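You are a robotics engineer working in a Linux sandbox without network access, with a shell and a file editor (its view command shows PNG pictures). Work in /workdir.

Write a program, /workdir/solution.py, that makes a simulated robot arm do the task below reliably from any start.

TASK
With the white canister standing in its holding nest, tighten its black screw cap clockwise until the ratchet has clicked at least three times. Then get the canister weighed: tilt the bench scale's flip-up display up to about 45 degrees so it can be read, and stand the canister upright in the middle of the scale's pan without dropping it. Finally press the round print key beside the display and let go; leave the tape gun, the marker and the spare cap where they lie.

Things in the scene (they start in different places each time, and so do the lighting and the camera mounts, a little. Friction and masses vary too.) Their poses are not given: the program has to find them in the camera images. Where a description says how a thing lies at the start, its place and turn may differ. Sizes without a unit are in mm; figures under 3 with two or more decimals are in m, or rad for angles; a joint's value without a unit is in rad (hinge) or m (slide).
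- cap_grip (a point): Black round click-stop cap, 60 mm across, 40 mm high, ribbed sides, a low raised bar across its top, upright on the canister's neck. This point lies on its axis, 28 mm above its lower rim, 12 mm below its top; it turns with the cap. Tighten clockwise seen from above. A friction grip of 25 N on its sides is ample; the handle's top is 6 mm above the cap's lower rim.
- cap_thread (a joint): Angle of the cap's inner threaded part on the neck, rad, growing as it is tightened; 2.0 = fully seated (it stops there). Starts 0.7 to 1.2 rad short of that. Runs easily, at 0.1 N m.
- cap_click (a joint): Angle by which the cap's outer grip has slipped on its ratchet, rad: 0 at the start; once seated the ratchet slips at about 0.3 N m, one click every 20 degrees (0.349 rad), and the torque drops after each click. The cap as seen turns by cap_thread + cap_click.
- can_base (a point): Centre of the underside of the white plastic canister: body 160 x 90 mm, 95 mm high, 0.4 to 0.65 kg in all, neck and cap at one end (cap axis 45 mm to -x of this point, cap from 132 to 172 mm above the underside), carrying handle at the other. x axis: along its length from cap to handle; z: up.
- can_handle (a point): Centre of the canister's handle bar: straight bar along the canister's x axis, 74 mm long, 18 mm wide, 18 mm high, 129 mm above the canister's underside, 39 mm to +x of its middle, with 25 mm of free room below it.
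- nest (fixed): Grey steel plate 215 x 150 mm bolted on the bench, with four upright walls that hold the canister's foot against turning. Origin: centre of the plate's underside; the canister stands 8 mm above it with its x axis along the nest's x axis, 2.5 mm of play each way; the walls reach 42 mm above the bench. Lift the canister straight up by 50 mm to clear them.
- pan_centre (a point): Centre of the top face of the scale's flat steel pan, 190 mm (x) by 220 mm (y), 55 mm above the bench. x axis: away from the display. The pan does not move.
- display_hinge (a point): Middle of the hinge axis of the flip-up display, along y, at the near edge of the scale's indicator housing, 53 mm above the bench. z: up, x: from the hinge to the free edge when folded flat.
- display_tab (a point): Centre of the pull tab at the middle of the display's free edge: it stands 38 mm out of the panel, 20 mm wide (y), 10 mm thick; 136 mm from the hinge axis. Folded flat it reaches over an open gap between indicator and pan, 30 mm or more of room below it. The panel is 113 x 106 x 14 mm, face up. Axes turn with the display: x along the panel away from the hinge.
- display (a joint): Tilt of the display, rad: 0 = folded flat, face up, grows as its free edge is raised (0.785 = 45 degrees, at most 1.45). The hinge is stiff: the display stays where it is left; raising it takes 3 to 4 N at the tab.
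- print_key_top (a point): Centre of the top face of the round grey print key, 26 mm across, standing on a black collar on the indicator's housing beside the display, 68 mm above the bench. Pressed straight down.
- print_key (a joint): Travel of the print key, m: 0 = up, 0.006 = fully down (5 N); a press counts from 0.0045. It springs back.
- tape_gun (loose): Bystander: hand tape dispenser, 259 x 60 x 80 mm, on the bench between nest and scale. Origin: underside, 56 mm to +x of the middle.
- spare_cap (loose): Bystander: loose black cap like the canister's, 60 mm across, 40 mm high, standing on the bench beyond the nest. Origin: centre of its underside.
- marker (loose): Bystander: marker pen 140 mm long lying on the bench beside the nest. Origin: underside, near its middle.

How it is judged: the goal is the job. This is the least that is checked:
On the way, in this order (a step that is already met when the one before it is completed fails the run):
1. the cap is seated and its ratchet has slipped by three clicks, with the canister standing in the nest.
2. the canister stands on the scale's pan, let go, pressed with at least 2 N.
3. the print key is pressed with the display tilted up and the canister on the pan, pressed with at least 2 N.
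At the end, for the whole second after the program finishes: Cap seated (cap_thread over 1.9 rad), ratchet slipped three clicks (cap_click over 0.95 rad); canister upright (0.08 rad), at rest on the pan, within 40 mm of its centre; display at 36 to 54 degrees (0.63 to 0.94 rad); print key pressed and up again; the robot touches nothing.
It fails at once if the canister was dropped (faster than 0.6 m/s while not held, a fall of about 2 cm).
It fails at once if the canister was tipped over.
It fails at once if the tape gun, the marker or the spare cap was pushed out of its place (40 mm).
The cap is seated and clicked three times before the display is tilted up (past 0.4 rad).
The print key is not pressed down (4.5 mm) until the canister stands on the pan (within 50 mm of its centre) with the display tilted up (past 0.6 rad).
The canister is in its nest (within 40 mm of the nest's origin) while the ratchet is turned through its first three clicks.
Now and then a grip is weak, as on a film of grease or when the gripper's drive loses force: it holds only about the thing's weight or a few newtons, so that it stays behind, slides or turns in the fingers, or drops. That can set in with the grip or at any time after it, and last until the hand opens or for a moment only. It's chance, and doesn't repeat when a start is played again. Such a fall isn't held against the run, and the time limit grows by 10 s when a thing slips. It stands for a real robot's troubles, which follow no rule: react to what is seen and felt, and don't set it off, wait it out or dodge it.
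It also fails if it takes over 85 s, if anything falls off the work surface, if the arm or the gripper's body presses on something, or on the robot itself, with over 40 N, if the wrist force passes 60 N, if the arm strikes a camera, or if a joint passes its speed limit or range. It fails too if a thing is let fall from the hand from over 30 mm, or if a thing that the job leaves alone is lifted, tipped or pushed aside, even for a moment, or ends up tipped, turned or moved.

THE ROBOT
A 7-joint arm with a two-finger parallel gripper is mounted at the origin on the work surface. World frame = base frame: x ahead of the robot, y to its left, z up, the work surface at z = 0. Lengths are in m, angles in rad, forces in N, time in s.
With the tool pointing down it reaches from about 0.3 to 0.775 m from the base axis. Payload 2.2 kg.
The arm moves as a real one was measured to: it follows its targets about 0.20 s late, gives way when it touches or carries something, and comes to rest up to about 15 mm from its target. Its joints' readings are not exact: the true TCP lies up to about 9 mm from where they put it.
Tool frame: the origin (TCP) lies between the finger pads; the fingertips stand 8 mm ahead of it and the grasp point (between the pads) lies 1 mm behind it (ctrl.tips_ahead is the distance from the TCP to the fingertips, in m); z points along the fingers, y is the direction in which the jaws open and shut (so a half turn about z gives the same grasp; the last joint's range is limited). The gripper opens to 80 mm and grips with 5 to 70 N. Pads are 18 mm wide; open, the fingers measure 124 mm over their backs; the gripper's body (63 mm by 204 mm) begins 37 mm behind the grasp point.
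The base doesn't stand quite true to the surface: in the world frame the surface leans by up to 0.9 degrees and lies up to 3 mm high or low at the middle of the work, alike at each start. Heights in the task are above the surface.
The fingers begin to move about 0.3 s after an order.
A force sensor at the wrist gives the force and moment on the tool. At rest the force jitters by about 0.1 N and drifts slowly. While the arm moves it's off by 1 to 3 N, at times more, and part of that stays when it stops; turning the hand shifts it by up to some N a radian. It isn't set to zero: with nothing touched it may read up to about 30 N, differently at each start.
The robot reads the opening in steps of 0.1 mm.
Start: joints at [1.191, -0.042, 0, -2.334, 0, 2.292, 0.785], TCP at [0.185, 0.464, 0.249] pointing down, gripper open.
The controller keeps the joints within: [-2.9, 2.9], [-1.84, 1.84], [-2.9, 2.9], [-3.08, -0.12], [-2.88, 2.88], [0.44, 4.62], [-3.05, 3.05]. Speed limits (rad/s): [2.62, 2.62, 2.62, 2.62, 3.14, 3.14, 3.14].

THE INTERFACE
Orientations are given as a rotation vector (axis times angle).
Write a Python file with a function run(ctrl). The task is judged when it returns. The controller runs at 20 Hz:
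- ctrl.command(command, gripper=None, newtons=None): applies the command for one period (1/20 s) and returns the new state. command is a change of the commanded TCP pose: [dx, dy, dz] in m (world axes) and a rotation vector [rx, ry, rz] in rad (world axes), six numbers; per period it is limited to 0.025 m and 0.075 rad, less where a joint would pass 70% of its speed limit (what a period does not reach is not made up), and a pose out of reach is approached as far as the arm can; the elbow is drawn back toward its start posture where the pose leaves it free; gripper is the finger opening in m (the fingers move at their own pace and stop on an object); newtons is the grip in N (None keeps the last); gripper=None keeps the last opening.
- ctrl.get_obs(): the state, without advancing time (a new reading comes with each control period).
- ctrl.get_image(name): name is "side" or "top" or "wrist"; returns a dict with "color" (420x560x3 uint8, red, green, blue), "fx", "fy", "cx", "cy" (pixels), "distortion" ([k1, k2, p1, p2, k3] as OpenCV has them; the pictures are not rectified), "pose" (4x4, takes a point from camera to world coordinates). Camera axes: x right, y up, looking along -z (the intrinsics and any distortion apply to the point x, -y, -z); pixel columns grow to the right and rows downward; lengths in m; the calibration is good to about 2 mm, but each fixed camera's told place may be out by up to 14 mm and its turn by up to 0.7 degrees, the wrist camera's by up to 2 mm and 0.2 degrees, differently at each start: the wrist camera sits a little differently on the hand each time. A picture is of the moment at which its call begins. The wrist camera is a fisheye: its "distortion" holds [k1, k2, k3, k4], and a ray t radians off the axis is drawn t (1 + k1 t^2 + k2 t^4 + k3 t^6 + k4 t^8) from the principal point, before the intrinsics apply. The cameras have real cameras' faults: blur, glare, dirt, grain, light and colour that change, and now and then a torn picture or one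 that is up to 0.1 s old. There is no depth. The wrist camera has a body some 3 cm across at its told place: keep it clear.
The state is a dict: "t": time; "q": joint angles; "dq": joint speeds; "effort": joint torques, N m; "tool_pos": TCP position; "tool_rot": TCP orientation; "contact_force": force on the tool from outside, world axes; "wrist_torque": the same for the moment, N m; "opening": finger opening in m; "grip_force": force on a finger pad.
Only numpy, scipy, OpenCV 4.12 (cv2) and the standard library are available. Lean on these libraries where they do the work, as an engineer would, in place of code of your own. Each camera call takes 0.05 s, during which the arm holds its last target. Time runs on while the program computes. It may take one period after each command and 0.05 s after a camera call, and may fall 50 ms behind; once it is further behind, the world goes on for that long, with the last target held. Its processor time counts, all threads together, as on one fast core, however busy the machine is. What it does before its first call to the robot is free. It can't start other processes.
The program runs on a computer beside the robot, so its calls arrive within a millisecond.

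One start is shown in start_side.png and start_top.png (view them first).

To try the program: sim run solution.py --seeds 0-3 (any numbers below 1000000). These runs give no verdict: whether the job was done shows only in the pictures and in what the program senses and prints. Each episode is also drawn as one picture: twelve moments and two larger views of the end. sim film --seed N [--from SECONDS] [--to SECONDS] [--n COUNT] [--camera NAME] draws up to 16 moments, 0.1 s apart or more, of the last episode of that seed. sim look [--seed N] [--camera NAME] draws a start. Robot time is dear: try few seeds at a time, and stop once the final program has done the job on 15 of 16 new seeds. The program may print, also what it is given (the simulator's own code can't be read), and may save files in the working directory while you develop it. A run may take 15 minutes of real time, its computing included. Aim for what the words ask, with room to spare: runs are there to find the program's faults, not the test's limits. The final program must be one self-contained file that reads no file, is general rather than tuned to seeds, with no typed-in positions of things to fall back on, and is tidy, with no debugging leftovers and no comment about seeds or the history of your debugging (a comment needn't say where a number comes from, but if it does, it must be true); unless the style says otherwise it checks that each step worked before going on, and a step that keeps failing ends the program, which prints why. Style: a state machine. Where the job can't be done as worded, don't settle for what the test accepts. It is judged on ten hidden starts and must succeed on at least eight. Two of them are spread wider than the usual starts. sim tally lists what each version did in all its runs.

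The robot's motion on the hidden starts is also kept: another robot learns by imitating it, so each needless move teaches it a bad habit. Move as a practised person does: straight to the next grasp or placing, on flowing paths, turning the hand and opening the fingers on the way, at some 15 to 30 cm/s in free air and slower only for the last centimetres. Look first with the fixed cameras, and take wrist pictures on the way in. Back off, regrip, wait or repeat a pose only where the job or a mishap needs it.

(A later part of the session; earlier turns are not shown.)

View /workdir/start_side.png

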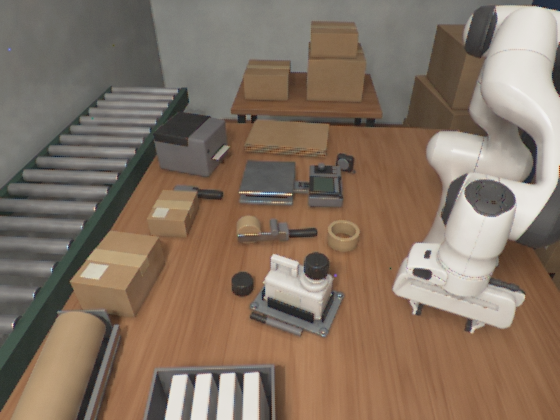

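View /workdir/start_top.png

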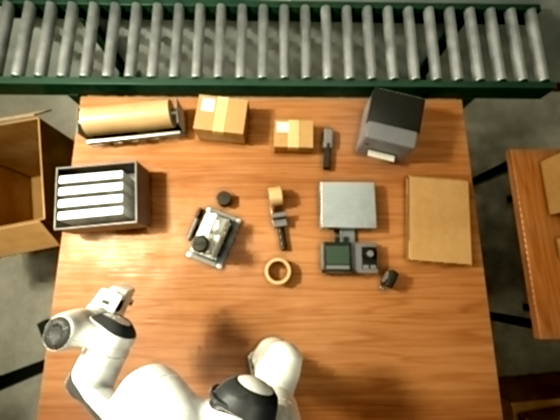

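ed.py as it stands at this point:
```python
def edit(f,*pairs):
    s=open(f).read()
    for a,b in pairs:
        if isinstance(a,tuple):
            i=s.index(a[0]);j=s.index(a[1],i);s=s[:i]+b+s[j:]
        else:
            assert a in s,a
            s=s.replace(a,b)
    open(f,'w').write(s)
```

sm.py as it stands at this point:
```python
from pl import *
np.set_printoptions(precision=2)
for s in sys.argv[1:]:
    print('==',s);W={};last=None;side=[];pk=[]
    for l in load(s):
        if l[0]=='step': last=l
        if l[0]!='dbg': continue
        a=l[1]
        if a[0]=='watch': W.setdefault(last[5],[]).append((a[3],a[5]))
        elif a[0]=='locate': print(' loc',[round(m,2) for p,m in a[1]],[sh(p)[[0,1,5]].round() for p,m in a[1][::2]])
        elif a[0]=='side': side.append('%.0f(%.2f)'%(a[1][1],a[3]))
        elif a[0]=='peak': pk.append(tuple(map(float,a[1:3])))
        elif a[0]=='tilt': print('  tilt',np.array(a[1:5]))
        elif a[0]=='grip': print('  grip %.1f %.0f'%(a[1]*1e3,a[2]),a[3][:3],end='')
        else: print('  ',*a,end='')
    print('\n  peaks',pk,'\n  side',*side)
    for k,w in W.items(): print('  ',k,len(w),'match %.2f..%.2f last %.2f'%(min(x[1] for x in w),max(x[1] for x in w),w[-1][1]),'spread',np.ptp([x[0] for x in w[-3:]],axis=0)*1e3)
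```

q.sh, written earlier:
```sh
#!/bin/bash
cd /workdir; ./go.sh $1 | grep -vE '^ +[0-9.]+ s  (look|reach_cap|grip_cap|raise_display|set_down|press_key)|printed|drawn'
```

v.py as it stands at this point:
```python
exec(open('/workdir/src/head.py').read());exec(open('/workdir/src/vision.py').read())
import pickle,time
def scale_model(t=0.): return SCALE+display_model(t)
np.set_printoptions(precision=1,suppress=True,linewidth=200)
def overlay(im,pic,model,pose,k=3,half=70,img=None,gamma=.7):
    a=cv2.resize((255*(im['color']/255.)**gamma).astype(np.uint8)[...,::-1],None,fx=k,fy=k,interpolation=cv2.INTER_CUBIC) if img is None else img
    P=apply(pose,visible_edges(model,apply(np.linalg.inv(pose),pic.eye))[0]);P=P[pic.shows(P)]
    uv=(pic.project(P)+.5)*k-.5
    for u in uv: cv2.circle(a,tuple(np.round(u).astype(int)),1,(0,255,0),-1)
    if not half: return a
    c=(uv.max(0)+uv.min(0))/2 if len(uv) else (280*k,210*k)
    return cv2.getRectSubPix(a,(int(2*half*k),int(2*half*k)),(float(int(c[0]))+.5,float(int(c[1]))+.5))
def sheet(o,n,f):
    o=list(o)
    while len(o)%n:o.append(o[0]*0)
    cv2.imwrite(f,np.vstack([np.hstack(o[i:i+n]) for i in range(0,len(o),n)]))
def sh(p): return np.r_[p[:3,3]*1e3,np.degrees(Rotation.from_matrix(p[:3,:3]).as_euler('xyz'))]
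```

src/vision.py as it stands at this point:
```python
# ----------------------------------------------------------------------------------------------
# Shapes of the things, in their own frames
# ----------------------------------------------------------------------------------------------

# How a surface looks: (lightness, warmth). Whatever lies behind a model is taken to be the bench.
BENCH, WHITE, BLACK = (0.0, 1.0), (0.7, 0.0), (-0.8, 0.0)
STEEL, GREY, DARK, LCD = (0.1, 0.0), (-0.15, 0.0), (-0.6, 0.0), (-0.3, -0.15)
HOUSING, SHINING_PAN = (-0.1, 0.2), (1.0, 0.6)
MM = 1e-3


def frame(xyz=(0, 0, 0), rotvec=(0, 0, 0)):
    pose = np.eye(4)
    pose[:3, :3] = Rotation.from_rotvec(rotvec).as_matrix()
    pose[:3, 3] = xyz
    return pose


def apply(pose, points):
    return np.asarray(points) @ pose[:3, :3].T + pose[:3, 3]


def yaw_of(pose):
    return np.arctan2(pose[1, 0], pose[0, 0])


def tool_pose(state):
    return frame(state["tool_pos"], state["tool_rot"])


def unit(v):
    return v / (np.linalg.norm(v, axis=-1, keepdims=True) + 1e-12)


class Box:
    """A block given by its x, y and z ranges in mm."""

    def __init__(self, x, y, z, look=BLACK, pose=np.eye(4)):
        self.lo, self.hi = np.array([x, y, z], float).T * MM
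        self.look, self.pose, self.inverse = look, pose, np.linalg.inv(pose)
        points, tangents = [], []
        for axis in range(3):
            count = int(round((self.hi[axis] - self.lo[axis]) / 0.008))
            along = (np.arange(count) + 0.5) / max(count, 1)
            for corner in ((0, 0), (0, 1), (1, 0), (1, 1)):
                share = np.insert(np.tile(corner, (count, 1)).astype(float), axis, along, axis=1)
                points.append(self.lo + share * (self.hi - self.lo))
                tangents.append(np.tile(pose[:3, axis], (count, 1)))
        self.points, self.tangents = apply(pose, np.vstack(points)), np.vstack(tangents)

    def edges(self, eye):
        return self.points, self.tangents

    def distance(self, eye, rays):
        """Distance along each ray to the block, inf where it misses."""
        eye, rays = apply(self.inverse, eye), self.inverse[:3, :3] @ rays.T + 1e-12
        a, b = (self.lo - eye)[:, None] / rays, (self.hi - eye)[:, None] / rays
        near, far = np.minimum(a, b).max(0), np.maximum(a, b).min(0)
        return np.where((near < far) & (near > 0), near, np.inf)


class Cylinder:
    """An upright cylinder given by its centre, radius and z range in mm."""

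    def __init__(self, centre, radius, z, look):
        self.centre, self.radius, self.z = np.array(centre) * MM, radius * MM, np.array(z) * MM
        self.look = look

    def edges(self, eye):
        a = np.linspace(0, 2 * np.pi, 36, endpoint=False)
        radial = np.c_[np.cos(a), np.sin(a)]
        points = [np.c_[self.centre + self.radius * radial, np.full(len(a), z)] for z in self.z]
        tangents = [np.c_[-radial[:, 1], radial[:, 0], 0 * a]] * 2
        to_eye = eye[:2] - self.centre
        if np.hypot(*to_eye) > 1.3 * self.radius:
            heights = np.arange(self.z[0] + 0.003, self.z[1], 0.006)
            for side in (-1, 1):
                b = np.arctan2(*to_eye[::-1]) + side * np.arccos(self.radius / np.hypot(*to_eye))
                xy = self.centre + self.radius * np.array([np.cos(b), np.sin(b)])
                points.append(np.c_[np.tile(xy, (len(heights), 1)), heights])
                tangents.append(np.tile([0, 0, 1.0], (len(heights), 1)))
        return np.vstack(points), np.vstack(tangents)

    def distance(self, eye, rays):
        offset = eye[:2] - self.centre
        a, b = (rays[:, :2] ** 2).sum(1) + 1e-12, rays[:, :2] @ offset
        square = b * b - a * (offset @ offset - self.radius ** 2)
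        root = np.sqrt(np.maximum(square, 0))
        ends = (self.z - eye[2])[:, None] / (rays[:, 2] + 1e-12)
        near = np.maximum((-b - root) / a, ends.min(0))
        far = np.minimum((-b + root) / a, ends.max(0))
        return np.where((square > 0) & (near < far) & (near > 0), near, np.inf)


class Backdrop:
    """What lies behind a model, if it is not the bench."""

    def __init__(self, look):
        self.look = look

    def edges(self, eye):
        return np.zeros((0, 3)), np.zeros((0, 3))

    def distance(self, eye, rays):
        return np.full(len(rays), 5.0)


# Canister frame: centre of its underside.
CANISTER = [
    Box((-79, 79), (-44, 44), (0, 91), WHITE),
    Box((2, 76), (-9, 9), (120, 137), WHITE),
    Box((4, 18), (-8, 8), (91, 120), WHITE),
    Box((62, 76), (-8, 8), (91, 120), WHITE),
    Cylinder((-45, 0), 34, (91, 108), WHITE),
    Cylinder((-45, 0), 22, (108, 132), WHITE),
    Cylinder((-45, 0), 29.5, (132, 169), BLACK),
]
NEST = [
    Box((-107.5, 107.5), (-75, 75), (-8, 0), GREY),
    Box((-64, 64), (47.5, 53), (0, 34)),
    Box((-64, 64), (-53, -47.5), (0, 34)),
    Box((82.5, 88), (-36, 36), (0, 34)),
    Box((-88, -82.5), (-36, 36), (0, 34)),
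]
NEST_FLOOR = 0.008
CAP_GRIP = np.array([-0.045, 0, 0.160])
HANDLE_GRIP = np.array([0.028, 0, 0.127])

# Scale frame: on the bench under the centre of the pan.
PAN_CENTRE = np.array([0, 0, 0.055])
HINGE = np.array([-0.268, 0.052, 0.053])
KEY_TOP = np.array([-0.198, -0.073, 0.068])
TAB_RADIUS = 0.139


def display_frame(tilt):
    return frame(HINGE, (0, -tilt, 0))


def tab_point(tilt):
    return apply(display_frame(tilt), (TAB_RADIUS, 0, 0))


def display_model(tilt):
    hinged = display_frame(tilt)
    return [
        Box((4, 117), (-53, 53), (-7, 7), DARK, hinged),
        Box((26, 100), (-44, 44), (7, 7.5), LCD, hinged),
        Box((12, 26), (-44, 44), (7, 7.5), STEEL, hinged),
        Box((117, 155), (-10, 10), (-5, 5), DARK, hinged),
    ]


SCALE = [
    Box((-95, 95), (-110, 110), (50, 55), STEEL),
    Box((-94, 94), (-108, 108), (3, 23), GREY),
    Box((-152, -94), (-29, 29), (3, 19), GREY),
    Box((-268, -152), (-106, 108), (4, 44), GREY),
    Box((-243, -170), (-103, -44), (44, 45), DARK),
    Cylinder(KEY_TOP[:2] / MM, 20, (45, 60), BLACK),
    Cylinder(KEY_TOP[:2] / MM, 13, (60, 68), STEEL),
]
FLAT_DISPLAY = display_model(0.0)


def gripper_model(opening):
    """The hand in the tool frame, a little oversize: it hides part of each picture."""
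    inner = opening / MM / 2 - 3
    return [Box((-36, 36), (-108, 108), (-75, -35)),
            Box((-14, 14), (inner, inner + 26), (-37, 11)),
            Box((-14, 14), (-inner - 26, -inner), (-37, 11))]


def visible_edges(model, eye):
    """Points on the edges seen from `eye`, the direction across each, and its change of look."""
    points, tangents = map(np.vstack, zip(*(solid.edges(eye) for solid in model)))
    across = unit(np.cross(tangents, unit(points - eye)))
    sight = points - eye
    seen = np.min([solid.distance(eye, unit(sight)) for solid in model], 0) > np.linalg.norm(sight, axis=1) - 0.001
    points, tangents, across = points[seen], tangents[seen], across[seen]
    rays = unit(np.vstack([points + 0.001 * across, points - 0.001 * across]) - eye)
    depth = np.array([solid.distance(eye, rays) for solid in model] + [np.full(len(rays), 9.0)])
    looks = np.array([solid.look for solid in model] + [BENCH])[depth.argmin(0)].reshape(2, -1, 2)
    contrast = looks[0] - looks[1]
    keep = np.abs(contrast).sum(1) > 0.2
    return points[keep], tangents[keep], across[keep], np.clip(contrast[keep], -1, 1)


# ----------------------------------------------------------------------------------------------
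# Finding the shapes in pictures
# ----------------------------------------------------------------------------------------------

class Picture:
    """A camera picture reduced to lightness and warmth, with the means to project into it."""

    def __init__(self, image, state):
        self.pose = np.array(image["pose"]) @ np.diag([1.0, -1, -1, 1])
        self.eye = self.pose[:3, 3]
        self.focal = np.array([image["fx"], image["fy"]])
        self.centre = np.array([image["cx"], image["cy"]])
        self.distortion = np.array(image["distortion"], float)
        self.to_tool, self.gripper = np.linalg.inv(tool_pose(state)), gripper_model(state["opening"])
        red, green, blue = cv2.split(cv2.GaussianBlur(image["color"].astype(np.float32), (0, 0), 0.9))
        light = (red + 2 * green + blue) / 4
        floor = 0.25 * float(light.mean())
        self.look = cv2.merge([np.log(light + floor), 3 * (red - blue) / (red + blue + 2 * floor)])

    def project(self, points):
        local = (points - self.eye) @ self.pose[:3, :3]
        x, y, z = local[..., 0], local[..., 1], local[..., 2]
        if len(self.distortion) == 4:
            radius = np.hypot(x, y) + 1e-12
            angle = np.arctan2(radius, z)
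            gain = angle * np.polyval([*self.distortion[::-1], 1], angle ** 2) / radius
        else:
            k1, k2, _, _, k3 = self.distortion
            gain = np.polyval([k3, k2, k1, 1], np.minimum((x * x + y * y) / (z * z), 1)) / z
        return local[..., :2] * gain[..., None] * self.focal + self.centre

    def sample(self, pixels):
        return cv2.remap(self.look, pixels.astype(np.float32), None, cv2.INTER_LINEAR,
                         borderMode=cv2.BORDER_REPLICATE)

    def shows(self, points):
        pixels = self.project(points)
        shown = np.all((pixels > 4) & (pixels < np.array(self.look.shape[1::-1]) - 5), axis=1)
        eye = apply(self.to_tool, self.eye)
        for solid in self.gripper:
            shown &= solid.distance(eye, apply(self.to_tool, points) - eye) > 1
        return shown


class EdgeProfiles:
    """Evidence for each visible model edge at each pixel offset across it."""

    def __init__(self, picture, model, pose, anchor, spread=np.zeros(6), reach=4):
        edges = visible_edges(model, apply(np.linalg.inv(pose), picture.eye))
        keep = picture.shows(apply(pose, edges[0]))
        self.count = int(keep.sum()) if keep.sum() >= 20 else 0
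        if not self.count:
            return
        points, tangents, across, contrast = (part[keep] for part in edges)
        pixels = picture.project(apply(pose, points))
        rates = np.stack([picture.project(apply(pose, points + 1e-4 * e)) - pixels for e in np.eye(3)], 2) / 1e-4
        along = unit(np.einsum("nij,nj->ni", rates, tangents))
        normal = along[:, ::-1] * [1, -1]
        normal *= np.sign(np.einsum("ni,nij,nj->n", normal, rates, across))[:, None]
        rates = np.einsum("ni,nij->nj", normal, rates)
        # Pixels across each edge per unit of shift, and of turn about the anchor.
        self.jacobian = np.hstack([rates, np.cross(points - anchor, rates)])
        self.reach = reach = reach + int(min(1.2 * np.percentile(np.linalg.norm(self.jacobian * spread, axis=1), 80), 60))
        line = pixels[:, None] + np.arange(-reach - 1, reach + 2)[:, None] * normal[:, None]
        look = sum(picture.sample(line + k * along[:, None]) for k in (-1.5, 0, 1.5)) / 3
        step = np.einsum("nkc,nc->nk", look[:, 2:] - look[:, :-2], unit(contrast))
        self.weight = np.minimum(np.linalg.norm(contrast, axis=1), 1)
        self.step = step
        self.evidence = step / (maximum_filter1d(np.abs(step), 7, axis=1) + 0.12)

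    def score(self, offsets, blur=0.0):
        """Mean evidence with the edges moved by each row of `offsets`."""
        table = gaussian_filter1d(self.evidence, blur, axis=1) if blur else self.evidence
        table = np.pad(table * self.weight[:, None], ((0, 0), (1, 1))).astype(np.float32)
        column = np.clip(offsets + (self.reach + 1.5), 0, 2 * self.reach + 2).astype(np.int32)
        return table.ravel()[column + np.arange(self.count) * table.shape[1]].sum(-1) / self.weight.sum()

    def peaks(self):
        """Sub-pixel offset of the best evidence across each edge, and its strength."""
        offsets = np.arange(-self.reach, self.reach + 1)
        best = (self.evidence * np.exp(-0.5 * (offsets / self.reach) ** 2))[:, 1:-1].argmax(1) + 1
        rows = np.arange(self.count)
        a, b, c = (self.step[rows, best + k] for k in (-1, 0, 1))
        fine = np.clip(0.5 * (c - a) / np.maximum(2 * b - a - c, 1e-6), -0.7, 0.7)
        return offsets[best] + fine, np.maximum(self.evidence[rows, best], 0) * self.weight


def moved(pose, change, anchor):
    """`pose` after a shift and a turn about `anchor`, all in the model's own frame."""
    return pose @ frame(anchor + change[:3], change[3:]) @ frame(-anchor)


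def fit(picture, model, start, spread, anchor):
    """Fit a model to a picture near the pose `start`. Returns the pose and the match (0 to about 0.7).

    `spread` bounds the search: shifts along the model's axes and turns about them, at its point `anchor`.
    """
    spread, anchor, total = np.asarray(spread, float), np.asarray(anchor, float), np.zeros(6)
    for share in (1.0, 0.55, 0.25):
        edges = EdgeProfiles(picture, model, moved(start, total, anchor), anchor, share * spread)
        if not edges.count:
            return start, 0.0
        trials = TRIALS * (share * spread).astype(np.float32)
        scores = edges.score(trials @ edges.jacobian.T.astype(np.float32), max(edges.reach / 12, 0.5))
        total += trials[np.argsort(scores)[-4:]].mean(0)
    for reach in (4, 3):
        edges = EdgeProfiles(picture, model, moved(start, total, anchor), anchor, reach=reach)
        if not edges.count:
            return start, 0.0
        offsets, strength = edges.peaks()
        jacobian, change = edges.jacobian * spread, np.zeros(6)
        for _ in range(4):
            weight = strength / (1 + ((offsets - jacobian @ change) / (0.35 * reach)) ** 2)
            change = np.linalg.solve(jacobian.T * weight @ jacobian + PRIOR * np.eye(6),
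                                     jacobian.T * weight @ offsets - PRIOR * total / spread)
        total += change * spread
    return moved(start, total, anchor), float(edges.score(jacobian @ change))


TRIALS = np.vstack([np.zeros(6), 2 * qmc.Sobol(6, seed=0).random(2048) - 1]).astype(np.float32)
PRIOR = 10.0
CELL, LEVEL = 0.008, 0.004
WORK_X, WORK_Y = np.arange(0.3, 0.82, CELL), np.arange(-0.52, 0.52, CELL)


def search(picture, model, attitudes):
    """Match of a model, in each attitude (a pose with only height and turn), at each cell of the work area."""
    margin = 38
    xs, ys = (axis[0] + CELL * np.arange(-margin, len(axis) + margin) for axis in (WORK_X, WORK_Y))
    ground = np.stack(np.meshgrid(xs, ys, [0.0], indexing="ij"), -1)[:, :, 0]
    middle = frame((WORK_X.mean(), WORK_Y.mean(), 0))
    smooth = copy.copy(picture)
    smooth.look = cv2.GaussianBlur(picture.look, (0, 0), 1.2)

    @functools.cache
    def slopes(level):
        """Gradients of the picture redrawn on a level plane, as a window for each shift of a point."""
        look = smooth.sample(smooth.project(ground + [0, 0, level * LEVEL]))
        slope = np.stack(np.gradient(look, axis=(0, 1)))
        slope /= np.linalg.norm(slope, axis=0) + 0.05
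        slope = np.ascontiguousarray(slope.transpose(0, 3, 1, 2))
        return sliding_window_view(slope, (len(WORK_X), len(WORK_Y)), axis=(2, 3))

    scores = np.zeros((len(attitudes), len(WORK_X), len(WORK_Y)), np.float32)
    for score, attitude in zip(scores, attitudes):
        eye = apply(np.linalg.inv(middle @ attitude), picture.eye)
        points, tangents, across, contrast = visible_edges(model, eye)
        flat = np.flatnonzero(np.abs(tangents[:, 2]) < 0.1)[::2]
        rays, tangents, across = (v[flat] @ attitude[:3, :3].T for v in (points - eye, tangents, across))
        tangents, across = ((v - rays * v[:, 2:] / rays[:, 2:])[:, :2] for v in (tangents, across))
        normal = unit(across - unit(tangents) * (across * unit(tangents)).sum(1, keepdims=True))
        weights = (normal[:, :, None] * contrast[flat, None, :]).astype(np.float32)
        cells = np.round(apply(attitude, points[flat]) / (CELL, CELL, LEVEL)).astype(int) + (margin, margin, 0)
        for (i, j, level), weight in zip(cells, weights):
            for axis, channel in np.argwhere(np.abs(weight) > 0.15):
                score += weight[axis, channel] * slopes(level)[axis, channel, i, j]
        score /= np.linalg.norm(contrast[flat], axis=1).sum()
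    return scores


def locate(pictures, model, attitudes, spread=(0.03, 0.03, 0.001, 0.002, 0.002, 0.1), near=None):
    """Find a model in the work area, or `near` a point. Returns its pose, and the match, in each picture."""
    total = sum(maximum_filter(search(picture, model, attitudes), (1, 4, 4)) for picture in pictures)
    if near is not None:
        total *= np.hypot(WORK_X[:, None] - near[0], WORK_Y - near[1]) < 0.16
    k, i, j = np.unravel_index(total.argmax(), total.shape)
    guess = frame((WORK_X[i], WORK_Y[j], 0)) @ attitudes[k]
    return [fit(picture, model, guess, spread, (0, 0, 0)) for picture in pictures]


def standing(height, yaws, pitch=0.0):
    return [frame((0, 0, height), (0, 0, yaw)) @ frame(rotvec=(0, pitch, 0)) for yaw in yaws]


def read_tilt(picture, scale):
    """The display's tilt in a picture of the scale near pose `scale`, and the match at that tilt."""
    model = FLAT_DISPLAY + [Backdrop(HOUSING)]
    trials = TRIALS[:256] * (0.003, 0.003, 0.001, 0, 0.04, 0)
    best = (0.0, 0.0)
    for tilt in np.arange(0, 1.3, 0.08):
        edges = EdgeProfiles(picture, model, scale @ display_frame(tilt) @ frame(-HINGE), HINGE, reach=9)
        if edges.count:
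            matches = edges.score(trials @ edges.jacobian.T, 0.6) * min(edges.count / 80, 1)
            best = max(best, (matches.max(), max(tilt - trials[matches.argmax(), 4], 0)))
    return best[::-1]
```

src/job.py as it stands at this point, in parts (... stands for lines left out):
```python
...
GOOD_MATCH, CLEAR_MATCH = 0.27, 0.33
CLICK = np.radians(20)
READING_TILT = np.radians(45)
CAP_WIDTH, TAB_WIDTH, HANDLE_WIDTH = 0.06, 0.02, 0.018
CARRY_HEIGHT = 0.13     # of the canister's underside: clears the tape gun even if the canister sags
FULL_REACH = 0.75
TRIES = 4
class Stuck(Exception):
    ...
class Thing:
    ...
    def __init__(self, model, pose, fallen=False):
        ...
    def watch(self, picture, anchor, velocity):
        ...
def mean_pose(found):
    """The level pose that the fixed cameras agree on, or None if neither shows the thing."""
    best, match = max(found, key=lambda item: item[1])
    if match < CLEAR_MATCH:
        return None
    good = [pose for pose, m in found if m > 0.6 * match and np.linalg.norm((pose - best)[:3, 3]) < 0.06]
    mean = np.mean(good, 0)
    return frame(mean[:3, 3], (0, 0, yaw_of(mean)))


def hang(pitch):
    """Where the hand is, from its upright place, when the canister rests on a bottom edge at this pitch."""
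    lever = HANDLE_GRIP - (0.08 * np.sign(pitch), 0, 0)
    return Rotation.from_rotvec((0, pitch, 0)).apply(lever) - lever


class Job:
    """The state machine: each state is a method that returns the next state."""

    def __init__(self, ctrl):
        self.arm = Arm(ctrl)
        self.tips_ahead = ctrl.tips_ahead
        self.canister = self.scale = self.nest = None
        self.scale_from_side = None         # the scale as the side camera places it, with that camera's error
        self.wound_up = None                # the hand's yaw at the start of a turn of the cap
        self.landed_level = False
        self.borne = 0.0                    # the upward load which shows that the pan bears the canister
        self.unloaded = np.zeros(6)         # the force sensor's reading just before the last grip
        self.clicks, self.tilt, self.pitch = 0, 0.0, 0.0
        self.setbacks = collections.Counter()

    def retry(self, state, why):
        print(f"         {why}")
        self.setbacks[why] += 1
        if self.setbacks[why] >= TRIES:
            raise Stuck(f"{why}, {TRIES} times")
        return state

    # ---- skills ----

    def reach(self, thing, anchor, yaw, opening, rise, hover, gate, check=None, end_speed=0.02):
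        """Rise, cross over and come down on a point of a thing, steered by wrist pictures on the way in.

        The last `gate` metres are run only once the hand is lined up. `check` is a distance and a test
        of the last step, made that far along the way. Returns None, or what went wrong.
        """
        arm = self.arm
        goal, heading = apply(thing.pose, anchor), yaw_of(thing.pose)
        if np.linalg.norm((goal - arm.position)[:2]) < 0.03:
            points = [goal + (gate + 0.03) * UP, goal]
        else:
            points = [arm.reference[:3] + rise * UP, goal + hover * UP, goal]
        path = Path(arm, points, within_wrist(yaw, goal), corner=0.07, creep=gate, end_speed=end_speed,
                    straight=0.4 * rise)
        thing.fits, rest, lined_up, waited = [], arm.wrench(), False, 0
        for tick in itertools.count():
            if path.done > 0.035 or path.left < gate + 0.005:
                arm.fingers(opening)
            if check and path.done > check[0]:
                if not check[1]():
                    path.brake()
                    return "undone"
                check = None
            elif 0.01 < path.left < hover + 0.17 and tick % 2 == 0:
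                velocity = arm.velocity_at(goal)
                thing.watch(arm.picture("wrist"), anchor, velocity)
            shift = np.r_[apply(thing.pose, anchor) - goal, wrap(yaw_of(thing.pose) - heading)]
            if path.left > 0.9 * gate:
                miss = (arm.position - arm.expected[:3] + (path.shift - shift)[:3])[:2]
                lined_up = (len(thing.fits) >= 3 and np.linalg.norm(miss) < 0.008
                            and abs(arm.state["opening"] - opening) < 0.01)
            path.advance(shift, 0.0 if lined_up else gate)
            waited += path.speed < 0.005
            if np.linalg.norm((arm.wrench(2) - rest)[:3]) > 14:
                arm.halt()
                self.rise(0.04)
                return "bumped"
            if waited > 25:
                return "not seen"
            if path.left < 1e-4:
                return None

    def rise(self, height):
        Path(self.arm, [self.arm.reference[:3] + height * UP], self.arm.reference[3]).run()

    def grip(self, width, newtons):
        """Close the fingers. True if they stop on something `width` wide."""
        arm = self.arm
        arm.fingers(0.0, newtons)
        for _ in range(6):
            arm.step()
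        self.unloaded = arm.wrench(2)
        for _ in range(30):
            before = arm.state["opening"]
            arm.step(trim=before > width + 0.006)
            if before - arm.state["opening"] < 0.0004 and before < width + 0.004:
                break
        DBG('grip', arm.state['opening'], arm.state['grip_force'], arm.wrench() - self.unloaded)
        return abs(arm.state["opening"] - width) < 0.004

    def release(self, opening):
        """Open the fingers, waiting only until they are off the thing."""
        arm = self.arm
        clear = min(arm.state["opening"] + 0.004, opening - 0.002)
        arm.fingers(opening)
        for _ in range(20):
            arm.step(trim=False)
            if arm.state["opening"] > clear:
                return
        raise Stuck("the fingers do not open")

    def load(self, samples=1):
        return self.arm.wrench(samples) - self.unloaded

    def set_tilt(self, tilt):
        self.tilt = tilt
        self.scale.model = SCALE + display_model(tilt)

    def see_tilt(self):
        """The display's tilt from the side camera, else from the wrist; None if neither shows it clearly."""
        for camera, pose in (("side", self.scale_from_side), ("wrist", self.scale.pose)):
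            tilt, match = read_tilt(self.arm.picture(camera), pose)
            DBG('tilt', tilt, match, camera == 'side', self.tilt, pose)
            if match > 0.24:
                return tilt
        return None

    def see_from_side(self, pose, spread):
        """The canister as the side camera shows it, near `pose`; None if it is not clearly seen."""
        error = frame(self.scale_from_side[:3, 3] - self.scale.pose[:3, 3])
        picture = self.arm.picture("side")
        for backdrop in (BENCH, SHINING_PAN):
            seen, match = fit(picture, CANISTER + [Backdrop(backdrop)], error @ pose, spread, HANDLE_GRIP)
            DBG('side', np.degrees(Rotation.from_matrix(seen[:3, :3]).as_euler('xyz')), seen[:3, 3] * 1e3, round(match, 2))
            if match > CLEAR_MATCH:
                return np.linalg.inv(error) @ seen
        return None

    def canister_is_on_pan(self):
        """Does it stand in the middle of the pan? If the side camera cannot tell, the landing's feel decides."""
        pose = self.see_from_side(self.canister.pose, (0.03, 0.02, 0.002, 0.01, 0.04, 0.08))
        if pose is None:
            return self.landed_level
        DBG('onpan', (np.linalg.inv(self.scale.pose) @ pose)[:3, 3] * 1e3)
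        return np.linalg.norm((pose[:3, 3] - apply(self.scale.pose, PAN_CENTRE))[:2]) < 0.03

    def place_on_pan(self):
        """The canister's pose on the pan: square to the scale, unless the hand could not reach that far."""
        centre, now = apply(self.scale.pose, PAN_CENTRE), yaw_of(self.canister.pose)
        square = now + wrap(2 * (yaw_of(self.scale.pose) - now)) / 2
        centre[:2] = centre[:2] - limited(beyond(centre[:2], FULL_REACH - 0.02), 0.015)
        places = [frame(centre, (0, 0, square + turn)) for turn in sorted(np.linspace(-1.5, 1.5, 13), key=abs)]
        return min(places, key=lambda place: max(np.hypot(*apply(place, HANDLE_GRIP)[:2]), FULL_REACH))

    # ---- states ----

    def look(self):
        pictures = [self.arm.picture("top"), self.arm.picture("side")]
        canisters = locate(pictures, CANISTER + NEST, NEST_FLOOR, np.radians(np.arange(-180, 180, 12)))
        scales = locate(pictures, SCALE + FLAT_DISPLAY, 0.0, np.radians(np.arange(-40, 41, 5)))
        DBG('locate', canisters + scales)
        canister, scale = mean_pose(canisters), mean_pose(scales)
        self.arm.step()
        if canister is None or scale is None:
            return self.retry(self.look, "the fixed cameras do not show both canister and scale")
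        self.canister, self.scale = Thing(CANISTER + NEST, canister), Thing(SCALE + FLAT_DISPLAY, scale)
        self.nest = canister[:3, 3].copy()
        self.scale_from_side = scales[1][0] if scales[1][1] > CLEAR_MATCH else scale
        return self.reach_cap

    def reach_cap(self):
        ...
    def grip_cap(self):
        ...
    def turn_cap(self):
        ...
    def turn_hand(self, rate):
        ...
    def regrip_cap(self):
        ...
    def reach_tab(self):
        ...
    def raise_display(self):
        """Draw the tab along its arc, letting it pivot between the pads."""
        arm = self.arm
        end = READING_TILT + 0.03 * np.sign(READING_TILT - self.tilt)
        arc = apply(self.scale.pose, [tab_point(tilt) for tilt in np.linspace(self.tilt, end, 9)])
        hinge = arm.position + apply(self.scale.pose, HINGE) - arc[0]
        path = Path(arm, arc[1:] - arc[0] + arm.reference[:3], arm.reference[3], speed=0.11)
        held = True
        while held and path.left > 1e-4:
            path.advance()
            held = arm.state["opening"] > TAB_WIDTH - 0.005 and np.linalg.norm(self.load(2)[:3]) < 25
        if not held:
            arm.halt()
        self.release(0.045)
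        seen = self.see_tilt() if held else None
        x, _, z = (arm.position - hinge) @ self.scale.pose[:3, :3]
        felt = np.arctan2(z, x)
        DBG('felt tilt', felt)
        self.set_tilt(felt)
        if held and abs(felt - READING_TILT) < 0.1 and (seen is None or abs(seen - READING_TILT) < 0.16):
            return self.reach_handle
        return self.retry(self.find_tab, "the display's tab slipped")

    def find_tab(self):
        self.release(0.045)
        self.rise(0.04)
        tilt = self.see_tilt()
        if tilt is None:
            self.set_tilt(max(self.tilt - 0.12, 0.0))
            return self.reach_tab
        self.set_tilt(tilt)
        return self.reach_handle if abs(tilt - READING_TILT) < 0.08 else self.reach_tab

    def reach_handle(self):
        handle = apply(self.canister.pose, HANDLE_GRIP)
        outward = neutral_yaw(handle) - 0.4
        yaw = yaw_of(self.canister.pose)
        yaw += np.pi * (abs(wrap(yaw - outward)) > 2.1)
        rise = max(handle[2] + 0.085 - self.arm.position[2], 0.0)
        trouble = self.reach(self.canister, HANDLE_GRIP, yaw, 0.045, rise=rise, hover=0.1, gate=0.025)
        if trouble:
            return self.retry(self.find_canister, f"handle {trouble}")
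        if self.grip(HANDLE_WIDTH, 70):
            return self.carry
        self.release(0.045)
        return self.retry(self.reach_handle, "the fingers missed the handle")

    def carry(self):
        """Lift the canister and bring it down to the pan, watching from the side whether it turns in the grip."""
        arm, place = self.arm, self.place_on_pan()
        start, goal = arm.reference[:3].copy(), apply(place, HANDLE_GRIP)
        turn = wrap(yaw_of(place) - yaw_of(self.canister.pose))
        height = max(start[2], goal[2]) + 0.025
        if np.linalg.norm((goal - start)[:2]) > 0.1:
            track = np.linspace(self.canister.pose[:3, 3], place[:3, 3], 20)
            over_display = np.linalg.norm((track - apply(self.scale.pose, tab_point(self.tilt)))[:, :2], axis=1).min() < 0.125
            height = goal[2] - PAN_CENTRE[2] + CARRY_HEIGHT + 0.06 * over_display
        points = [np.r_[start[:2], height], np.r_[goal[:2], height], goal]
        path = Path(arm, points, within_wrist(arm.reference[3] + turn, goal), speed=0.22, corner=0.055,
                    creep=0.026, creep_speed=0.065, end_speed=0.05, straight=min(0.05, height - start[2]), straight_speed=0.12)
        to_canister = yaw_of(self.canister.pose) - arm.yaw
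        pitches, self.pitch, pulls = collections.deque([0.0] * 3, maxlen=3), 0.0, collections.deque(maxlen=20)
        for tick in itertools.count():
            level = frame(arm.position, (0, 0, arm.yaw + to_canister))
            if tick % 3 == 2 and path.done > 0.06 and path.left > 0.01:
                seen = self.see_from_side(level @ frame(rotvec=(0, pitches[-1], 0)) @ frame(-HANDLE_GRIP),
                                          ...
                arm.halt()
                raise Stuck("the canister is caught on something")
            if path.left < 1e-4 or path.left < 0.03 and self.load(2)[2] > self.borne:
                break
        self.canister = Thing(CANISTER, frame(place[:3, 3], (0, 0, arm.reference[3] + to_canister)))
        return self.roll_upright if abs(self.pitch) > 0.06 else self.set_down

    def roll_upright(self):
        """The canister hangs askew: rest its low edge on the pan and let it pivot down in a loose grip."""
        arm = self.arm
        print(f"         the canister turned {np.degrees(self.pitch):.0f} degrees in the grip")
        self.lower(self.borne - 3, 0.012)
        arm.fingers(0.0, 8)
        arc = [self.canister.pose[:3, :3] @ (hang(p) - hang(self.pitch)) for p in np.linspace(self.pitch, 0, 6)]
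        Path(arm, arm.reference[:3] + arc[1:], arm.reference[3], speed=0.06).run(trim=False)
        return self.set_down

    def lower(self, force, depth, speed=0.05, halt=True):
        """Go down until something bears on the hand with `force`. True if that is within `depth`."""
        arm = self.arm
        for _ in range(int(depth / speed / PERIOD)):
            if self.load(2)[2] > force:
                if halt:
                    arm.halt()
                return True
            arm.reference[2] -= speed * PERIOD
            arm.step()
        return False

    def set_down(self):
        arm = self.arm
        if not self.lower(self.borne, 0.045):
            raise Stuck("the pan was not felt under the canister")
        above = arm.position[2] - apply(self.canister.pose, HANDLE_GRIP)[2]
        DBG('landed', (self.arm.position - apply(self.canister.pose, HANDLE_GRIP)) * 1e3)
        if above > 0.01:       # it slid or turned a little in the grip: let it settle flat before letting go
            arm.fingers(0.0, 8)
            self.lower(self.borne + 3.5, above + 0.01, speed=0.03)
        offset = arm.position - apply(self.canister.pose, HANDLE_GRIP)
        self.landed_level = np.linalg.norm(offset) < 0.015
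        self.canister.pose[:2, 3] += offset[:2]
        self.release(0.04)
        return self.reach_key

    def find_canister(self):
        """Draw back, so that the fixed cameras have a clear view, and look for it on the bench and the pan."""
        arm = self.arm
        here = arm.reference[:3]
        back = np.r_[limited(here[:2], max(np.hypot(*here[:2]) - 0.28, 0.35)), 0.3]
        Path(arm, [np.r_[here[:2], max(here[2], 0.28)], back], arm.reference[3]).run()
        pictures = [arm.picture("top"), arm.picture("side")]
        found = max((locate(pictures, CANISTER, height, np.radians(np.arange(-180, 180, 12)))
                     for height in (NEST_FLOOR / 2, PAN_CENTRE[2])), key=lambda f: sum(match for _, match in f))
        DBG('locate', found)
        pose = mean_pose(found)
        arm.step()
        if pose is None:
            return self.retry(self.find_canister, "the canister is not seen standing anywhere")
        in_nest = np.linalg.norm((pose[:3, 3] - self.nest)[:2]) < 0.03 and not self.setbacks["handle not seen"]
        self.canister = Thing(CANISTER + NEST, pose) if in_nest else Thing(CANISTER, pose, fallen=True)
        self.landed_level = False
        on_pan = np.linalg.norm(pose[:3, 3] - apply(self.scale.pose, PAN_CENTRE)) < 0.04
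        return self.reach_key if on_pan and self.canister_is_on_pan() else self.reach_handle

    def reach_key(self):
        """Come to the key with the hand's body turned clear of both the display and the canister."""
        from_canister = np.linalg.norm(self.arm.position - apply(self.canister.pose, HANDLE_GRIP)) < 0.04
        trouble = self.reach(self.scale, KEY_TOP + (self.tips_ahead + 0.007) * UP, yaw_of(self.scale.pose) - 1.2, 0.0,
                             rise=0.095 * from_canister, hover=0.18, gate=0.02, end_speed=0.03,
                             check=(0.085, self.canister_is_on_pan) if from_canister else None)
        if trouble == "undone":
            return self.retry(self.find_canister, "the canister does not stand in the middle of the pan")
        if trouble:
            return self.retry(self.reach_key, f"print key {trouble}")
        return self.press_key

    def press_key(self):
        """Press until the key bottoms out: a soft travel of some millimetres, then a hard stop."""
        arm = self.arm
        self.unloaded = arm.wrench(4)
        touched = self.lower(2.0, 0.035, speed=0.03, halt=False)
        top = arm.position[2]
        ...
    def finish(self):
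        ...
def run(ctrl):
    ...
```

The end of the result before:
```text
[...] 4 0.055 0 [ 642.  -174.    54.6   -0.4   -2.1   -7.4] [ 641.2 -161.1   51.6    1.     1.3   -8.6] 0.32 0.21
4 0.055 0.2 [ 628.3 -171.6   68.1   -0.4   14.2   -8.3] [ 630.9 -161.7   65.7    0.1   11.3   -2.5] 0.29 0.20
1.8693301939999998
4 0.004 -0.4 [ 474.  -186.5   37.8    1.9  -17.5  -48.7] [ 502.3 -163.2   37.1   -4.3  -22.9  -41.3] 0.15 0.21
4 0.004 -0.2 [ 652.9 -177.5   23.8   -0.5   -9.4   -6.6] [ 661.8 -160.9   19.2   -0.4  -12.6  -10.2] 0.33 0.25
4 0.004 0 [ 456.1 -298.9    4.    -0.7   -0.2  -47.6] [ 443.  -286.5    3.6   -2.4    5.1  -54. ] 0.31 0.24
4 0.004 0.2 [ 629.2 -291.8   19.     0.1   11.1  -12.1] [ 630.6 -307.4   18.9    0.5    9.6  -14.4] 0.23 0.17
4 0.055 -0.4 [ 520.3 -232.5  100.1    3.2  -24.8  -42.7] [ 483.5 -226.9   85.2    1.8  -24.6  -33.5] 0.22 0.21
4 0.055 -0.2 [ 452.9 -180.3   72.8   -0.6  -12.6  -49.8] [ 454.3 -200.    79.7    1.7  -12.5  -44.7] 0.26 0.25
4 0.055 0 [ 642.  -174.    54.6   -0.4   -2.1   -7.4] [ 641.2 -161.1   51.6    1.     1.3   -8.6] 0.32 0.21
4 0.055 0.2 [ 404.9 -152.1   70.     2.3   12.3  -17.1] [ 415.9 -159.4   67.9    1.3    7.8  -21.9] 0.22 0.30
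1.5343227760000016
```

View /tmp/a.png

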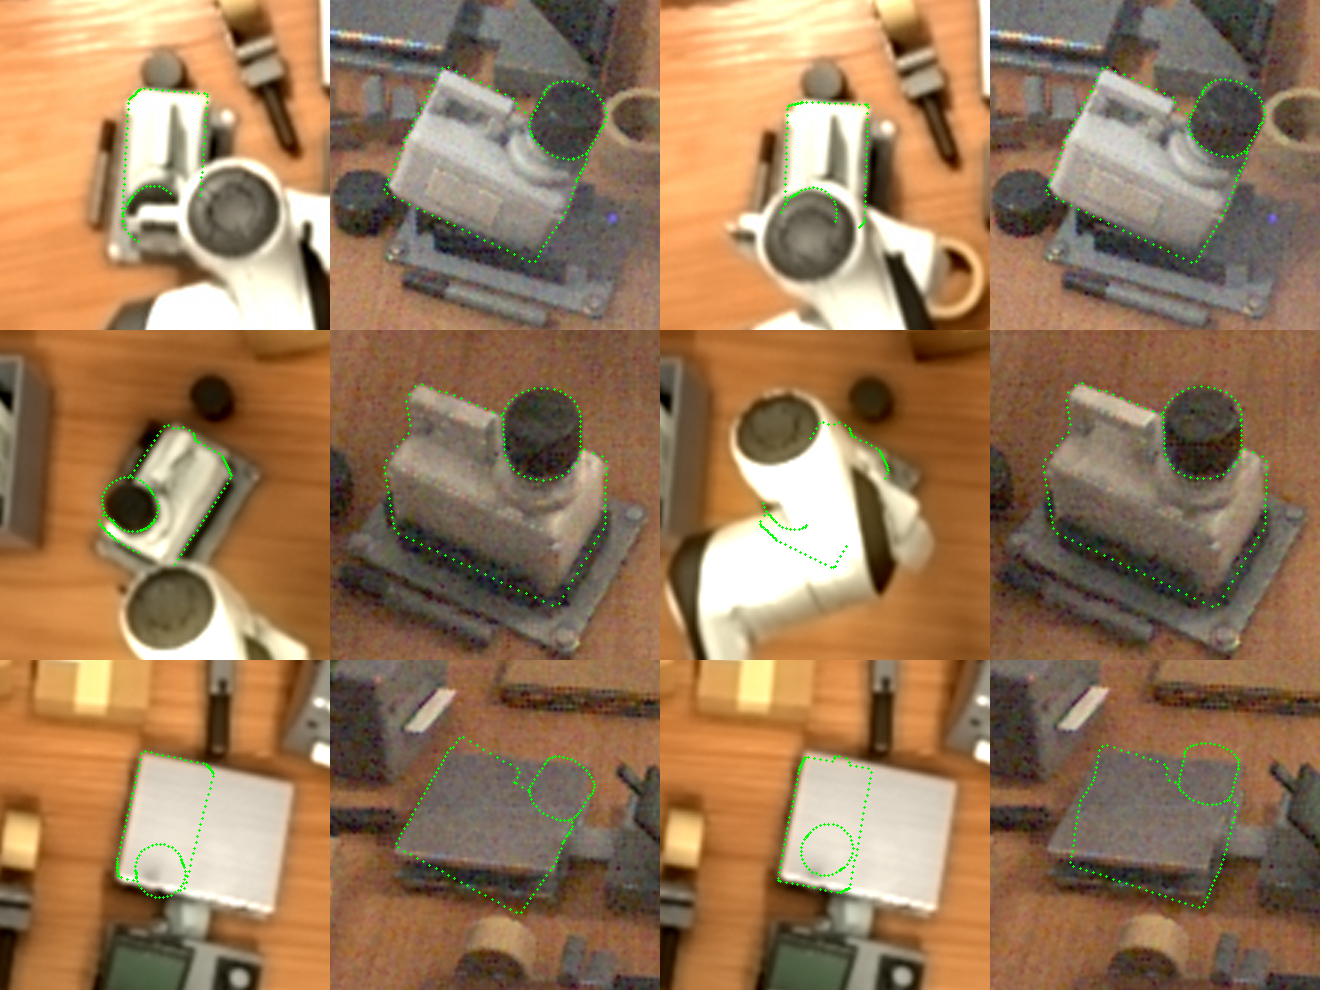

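```bash
cd /workdir; python3 - <<'E'
from ed import edit
edit('src/vision.py',("def unit(v):","def pitch_of(pose):\n    return -np.arcsin(pose[2, 0])\n\n\ndef unit(v):"))
edit('src/job.py',
('"""The level pose that','"""The pose that'),
("    good = [pose for pose, m in found if m > 0.6 * match and np.linalg.norm((pose - best)[:3, 3]) < 0.06]\n    mean = np.mean(good, 0)\n    return frame(mean[:3, 3], (0, 0, yaw_of(mean)))",
 "    good = np.array([pose for pose, m in found if m > 0.6 * match and np.linalg.norm((pose - best)[:3, 3]) < 0.06])\n    return frame(good[:, :3, 3].mean(0), Rotation.from_matrix(good[:, :3, :3]).mean().as_rotvec())"),
("CANISTER + NEST, NEST_FLOOR, np.radians(np.arange(-180, 180, 12)))","CANISTER + NEST, standing(NEST_FLOOR, np.radians(np.arange(-180, 180, 12))))"),
("SCALE + FLAT_DISPLAY, 0.0, np.radians(np.arange(-40, 41, 5)))","SCALE + FLAT_DISPLAY, standing(0.0, np.radians(np.arange(-40, 41, 5))))"),
(("        self.release(0.045)\n        return self.retry(self.reach_handle, \"the fingers","    def roll_upright"),'''        self.release(0.045)
        return self.retry(self.find_canister, "the fingers missed the handle")

    def carry(self):
        """Lift the canister and bring it down to the pan, watching from the side whether it turns in the grip."""
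        arm, place = self.arm, self.place_on_pan()
        path, start = self.plan_carry(place), arm.position
        to_canister = yaw_of(self.canister.pose) - arm.yaw
        pitches = collections.deque([pitch_of(self.canister.pose)] * 3, maxlen=3)
        pulls, self.pitch = collections.deque(maxlen=20), 0.0
        for tick in itertools.count():
            level = frame(arm.position, (0, 0, arm.yaw + to_canister))
            if tick % 3 == 2 and path.done > 0.07 and path.left > 0.01:
                seen = self.see_from_side(level @ frame(rotvec=(0, pitches[-1], 0)) @ frame(-HANDLE_GRIP), MAY_TURN)
                if seen is not None:
                    pitches.append(pitch_of(seen))
                if self.pitch or abs(np.median(pitches)) > 0.14:
                    self.pitch = np.median(pitches)
            path.advance(np.r_[level[:3, :3] @ hang(self.pitch), 0])
            pulls.append(self.load()[2])
            self.borne = max(1.5, np.median(pulls) + 5.5)
            if not self.holds(HANDLE_WIDTH):
                arm.halt()
                arm.fingers(0.045)
                arm.step()
                if np.linalg.norm(arm.position - start) < 0.07:
                    return self.retry(self.check_nest, "the canister stayed behind")
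                self.canister.pose = level @ frame(-HANDLE_GRIP)
                return self.retry(self.find_canister, "the canister fell")
            if np.linalg.norm(self.load(2)[:3]) > 25:
                arm.halt()
                raise Stuck("the canister is caught on something")
            if path.left < 1e-4 or path.left < 0.03 and self.load(2)[2] > self.borne:
                break
        self.canister = Thing(CANISTER, frame(place[:3, 3], (0, 0, arm.reference[3] + to_canister)))
        return self.roll_upright if abs(self.pitch) > 0.06 else self.set_down

    def check_nest(self):
        seen = self.see_from_side(self.canister.pose, MAY_TURN)
        undisturbed = seen is None or abs(pitch_of(seen) - pitch_of(self.canister.pose)) < 0.12
        return self.reach_handle if undisturbed else self.find_canister

'''),
("    # ---- states ----",'''    def plan_carry(self, place):
        """Straight up out of the nest, across (higher if that leads over the display) and down."""
        arm = self.arm
        start, goal = arm.reference[:3], apply(place, HANDLE_GRIP)
        height = max(start[2], goal[2]) + 0.025
        if np.linalg.norm((goal - start)[:2]) > 0.1:
            track = np.linspace(self.canister.pose[:3, 3], place[:3, 3], 20) - apply(self.scale.pose, tab_point(self.tilt))
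            over_display = np.linalg.norm(track[:, :2], axis=1).min() < 0.125
            height = goal[2] - PAN_CENTRE[2] + CARRY_HEIGHT + 0.06 * over_display
        yaw = within_wrist(arm.reference[3] + yaw_of(place) - yaw_of(self.canister.pose), goal)
        return Path(arm, [np.r_[start[:2], height], np.r_[goal[:2], height], goal], yaw, speed=0.22, corner=0.055,
                    straight=min(0.05, height - start[2]), straight_speed=0.12,
                    creep=0.026, creep_speed=0.065, end_speed=0.05)

    # ---- states ----'''),
(("    def lower(self","        if trouble == \"undone\":\n            return self.retry(self.find_canister"),'''    def set_down(self):
        arm = self.arm
        if not self.lower(self.borne, 0.045) and self.holds(HANDLE_WIDTH):
            raise Stuck("the pan was not felt under the canister")
        level = apply(self.canister.pose, HANDLE_GRIP)
        DBG('landed', (arm.position - level) * 1e3)
        if self.holds(HANDLE_WIDTH) and arm.position[2] > level[2] + 0.01:
            arm.fingers(0.0, 8)     # it slid or turned a little: let it settle flat before letting go
            self.lower(self.borne + 3.5, arm.position[2] - level[2] + 0.01, speed=0.03)
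        self.landed_level = self.holds(HANDLE_WIDTH) and np.linalg.norm(arm.position - level) < 0.015
        self.canister.pose[:2, 3] += (arm.position - level)[:2]
        self.release(0.04)
        return self.reach_key

    def find_canister(self):
        """Draw back for the fixed cameras and look for it, level or leaning, around where it last was."""
        arm, last = self.arm, self.canister.pose
        here = arm.reference[:3]
        bearing = max(np.arctan2(last[1, 3], last[0, 3]) - 0.45, -0.9)
        back = np.array([0.34 * np.cos(bearing), 0.34 * np.sin(bearing), 0.3])
        Path(arm, [np.r_[here[:2], max(here[2], 0.29)], back], arm.reference[3]).run()
        pictures = [arm.picture("top"), arm.picture("side")]
        yaws = yaw_of(last) + np.linspace(-0.9, 0.9, 9)
        found = max((locate(pictures, CANISTER, standing(floor + 0.08 * abs(pitch), yaws, pitch),
                            (0.025, 0.025, 0.012, 0.08, 0.14, 0.15), near=last[:2, 3])
                     for floor in (NEST_FLOOR / 2, PAN_CENTRE[2]) for pitch in (-0.4, -0.2, 0.0, 0.2)),
                    key=lambda fits: fits[0][1] + fits[1][1])
        DBG('locate', found)
        arm.step()
        if found[0][1] + found[1][1] < 0.7:
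            raise Stuck("the canister is not seen standing anywhere; it may have fallen over")
        pose = mean_pose(found)
        level = abs(pitch_of(pose)) < 0.1
        if level and np.linalg.norm((pose[:3, 3] - self.nest)[:2]) < 0.03:
            self.canister = Thing(CANISTER + NEST, frame(self.nest, (0, 0, yaw_of(pose))))
        else:
            self.canister = Thing(CANISTER, pose, fallen=True)
        self.landed_level = False
        near_middle = np.linalg.norm(pose[:3, 3] - apply(self.scale.pose, PAN_CENTRE)) < 0.04
        return self.reach_key if level and near_middle and self.canister_is_on_pan() else self.reach_handle

    def reach_key(self):
        """Come to the key with the hand's body turned clear of both the display and the canister."""
        rise = max(apply(self.canister.pose, HANDLE_GRIP)[2] + 0.098 - self.arm.position[2], 0.0)
        trouble = self.reach(self.scale, KEY_TOP + (self.tips_ahead + 0.007) * UP, yaw_of(self.scale.pose) - 1.2, 0.0,
                             rise=rise, hover=0.18, gate=0.02, end_speed=0.03,
                             check=None if self.on_pan else self.canister_is_on_pan)
'''),
("    def load(self",'''    def holds(self, width):
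        return self.arm.state["opening"] > width - 0.005

    def lower(self, force, depth, speed=0.05, halt=True):
        """Go down until something bears on the hand with `force`. True if that is within `depth`."""
        arm = self.arm
        for _ in range(int(depth / speed / PERIOD)):
            if self.load(2)[2] > force:
                if halt:
                    arm.halt()
                return True
            arm.reference[2] -= speed * PERIOD
            arm.step()
        return False

    def load(self'''),
('arm.state["opening"] > TAB_WIDTH - 0.005','self.holds(TAB_WIDTH)'),
("if check and path.done > check[0]:\n                if not check[1]():","if check and path.done > min(0.085, path.length / 2):\n                if not check():"),
("`check` is a distance and a test\n        of the last step, made that far along the way.","`check` tests the step before,\n        once the hand is out of the way."),
(("        if pose is None:\n            return self.landed_level","    def place_on_pan"),'''        if pose is None:
            self.on_pan = self.landed_level
        else:
            DBG('onpan', (np.linalg.inv(self.scale.pose) @ pose)[:3, 3] * 1e3)
            self.on_pan = np.linalg.norm((pose[:3, 3] - apply(self.scale.pose, PAN_CENTRE))[:2]) < 0.03
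        return self.on_pan

'''),
("        self.landed_level = False\n        self.borne","        self.landed_level = self.on_pan = False\n        self.borne"),
("TRIES = 4\n","MAY_TURN = (0.02, 0.02, 0.008, 0.02, 0.22, 0.04)    # search bounds for a canister that may have swung\nTRIES = 4\n"))
E
echo "[('carry',0.42,0.3,0.024,5)]" > fault.txt; ./q.sh 21-22;  python3 sm.py 21 22; ls -t pics | head -2
```

```text
seed 21: ran (30.97 s, 1.92 s of it while the program computed)
  peaks (forces smoothed over 0.04 s; joint_speed as a share of its limit): {'wrist_N': 14.12, 'joint_speed': 0.37}
     14.1 s  carry
             the canister fell
     15.4 s  find_canister
     20.5 s  carry
     24.1 s  roll_upright
             the canister turned -19 degrees in the grip
    Done: cap clicked tight, display up, canister on the pan, print key pressed.
seed 22: ran (35.9 s, 2.05 s of it while the program computed)
  peaks (forces smoothed over 0.04 s; joint_speed as a share of its limit): {'wrist_N': 14.14, 'joint_speed': 0.42}
     17.4 s  carry
             the canister fell
     18.7 s  find_canister
     25.6 s  carry
     28.9 s  roll_upright
             the canister turned -18 degrees in the grip
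    Done: cap clicked tight, display up, canister on the pan, print key pressed.
2 run
== 21
 loc [0.54, 0.44, 0.6, 0.52] [array([473., 150., -16.]), array([ 639., -199.,   -8.])]
  grip 59.0 30 [-1.66 -0.25  0.59]  grip 19.8 20 [-0.01  2.47  1.11]  tilt [0.85 0.37 1.   0.  ]
   felt tilt 0.791606469187535  grip 17.6 70 [ 0.83 -0.21  0.79] loc [0.63, 0.48] [array([515., 137., -12.])]
  grip 17.6 70 [-0.94  0.29  1.2 ]   landed [-5.83  4.07 -2.81]   onpan [-3.07  0.17 54.61]   key [-1.92  0.56 -6.6 ] 3.548213240442702 [-3.17  2.01 12.91]
  peaks [(1.08, 0.39), (1.38, 0.36), (1.73, 0.31), (2.08, 0.45)] 
  side -11(0.43) -14(0.22) -23(0.16) -2(0.30) -7(0.29) -17(0.42) -17(0.41) -16(0.45) -17(0.51) -20(0.44) -19(0.42) -18(0.46) -18(0.49) -18(0.43) -17(0.50) -18(0.55) -19(0.53) -19(0.54) -19(0.53) -0(0.49)
   reach_cap/reach 8 match 0.54..0.67 last 0.54 spread [2.37 0.95 4.05]
   reach_tab/reach 8 match 0.55..0.59 last 0.58 spread [0.06 1.09 1.32]
   reach_handle/reach 17 match 0.44..0.63 last 0.62 spread [6.46 5.84 9.61]
   reach_key/reach 10 match 0.39..0.57 last 0.39 spread [0.17 1.73 1.97]
== 22
 loc [0.66, 0.62, 0.54, 0.59] [array([ 645., -230.,   26.]), array([631., 218.,   8.])]
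  grip 59.0 30 [-1.29 -0.04  1.02]  grip 19.8 20 [ 1.15 -2.08  2.32]  tilt [0.79 0.29 1.   0.  ]
   felt tilt 0.7924820654035308  grip 17.6 70 [-0.81  1.65  2.39] loc [0.64, 0.62] [array([ 703., -209.,   27.])]
  grip 17.6 70 [-0.43  0.34  0.02]   landed [-1.61 -3.   -2.05]   onpan [ 5.58 -6.74 54.7 ]   key [-1.73 -2.2  -6.8 ] 3.616303305553889 [-6.42 -2.37 13.46]
  peaks [(0.78, 0.55), (1.09, 0.4), (1.44, 0.41), (1.83, 0.61)] 
  side -4(0.54) -13(0.14) -10(0.03) -2(0.06) 3(0.20) -18(0.56) -18(0.60) -18(0.60) -17(0.54) -18(0.52) -18(0.55) -17(0.58) -17(0.59) -18(0.57) -18(0.58) -18(0.52) -18(0.48) -19(0.53) -0(0.38)
   reach_cap/reach 9 match 0.55..0.62 last 0.56 spread [2.14 1.97 2.47]
   reach_tab/reach 8 match 0.53..0.60 last 0.60 spread [0.41 1.04 0.56]
   reach_handle/reach 16 match 0.47..0.61 last 0.59 spread [8.87 5.34 8.04]
   reach_key/reach 10 match 0.38..0.60 last 0.38 spread [1.49 1.49 1.48]
film_52_22.png
film_52_21.png
```

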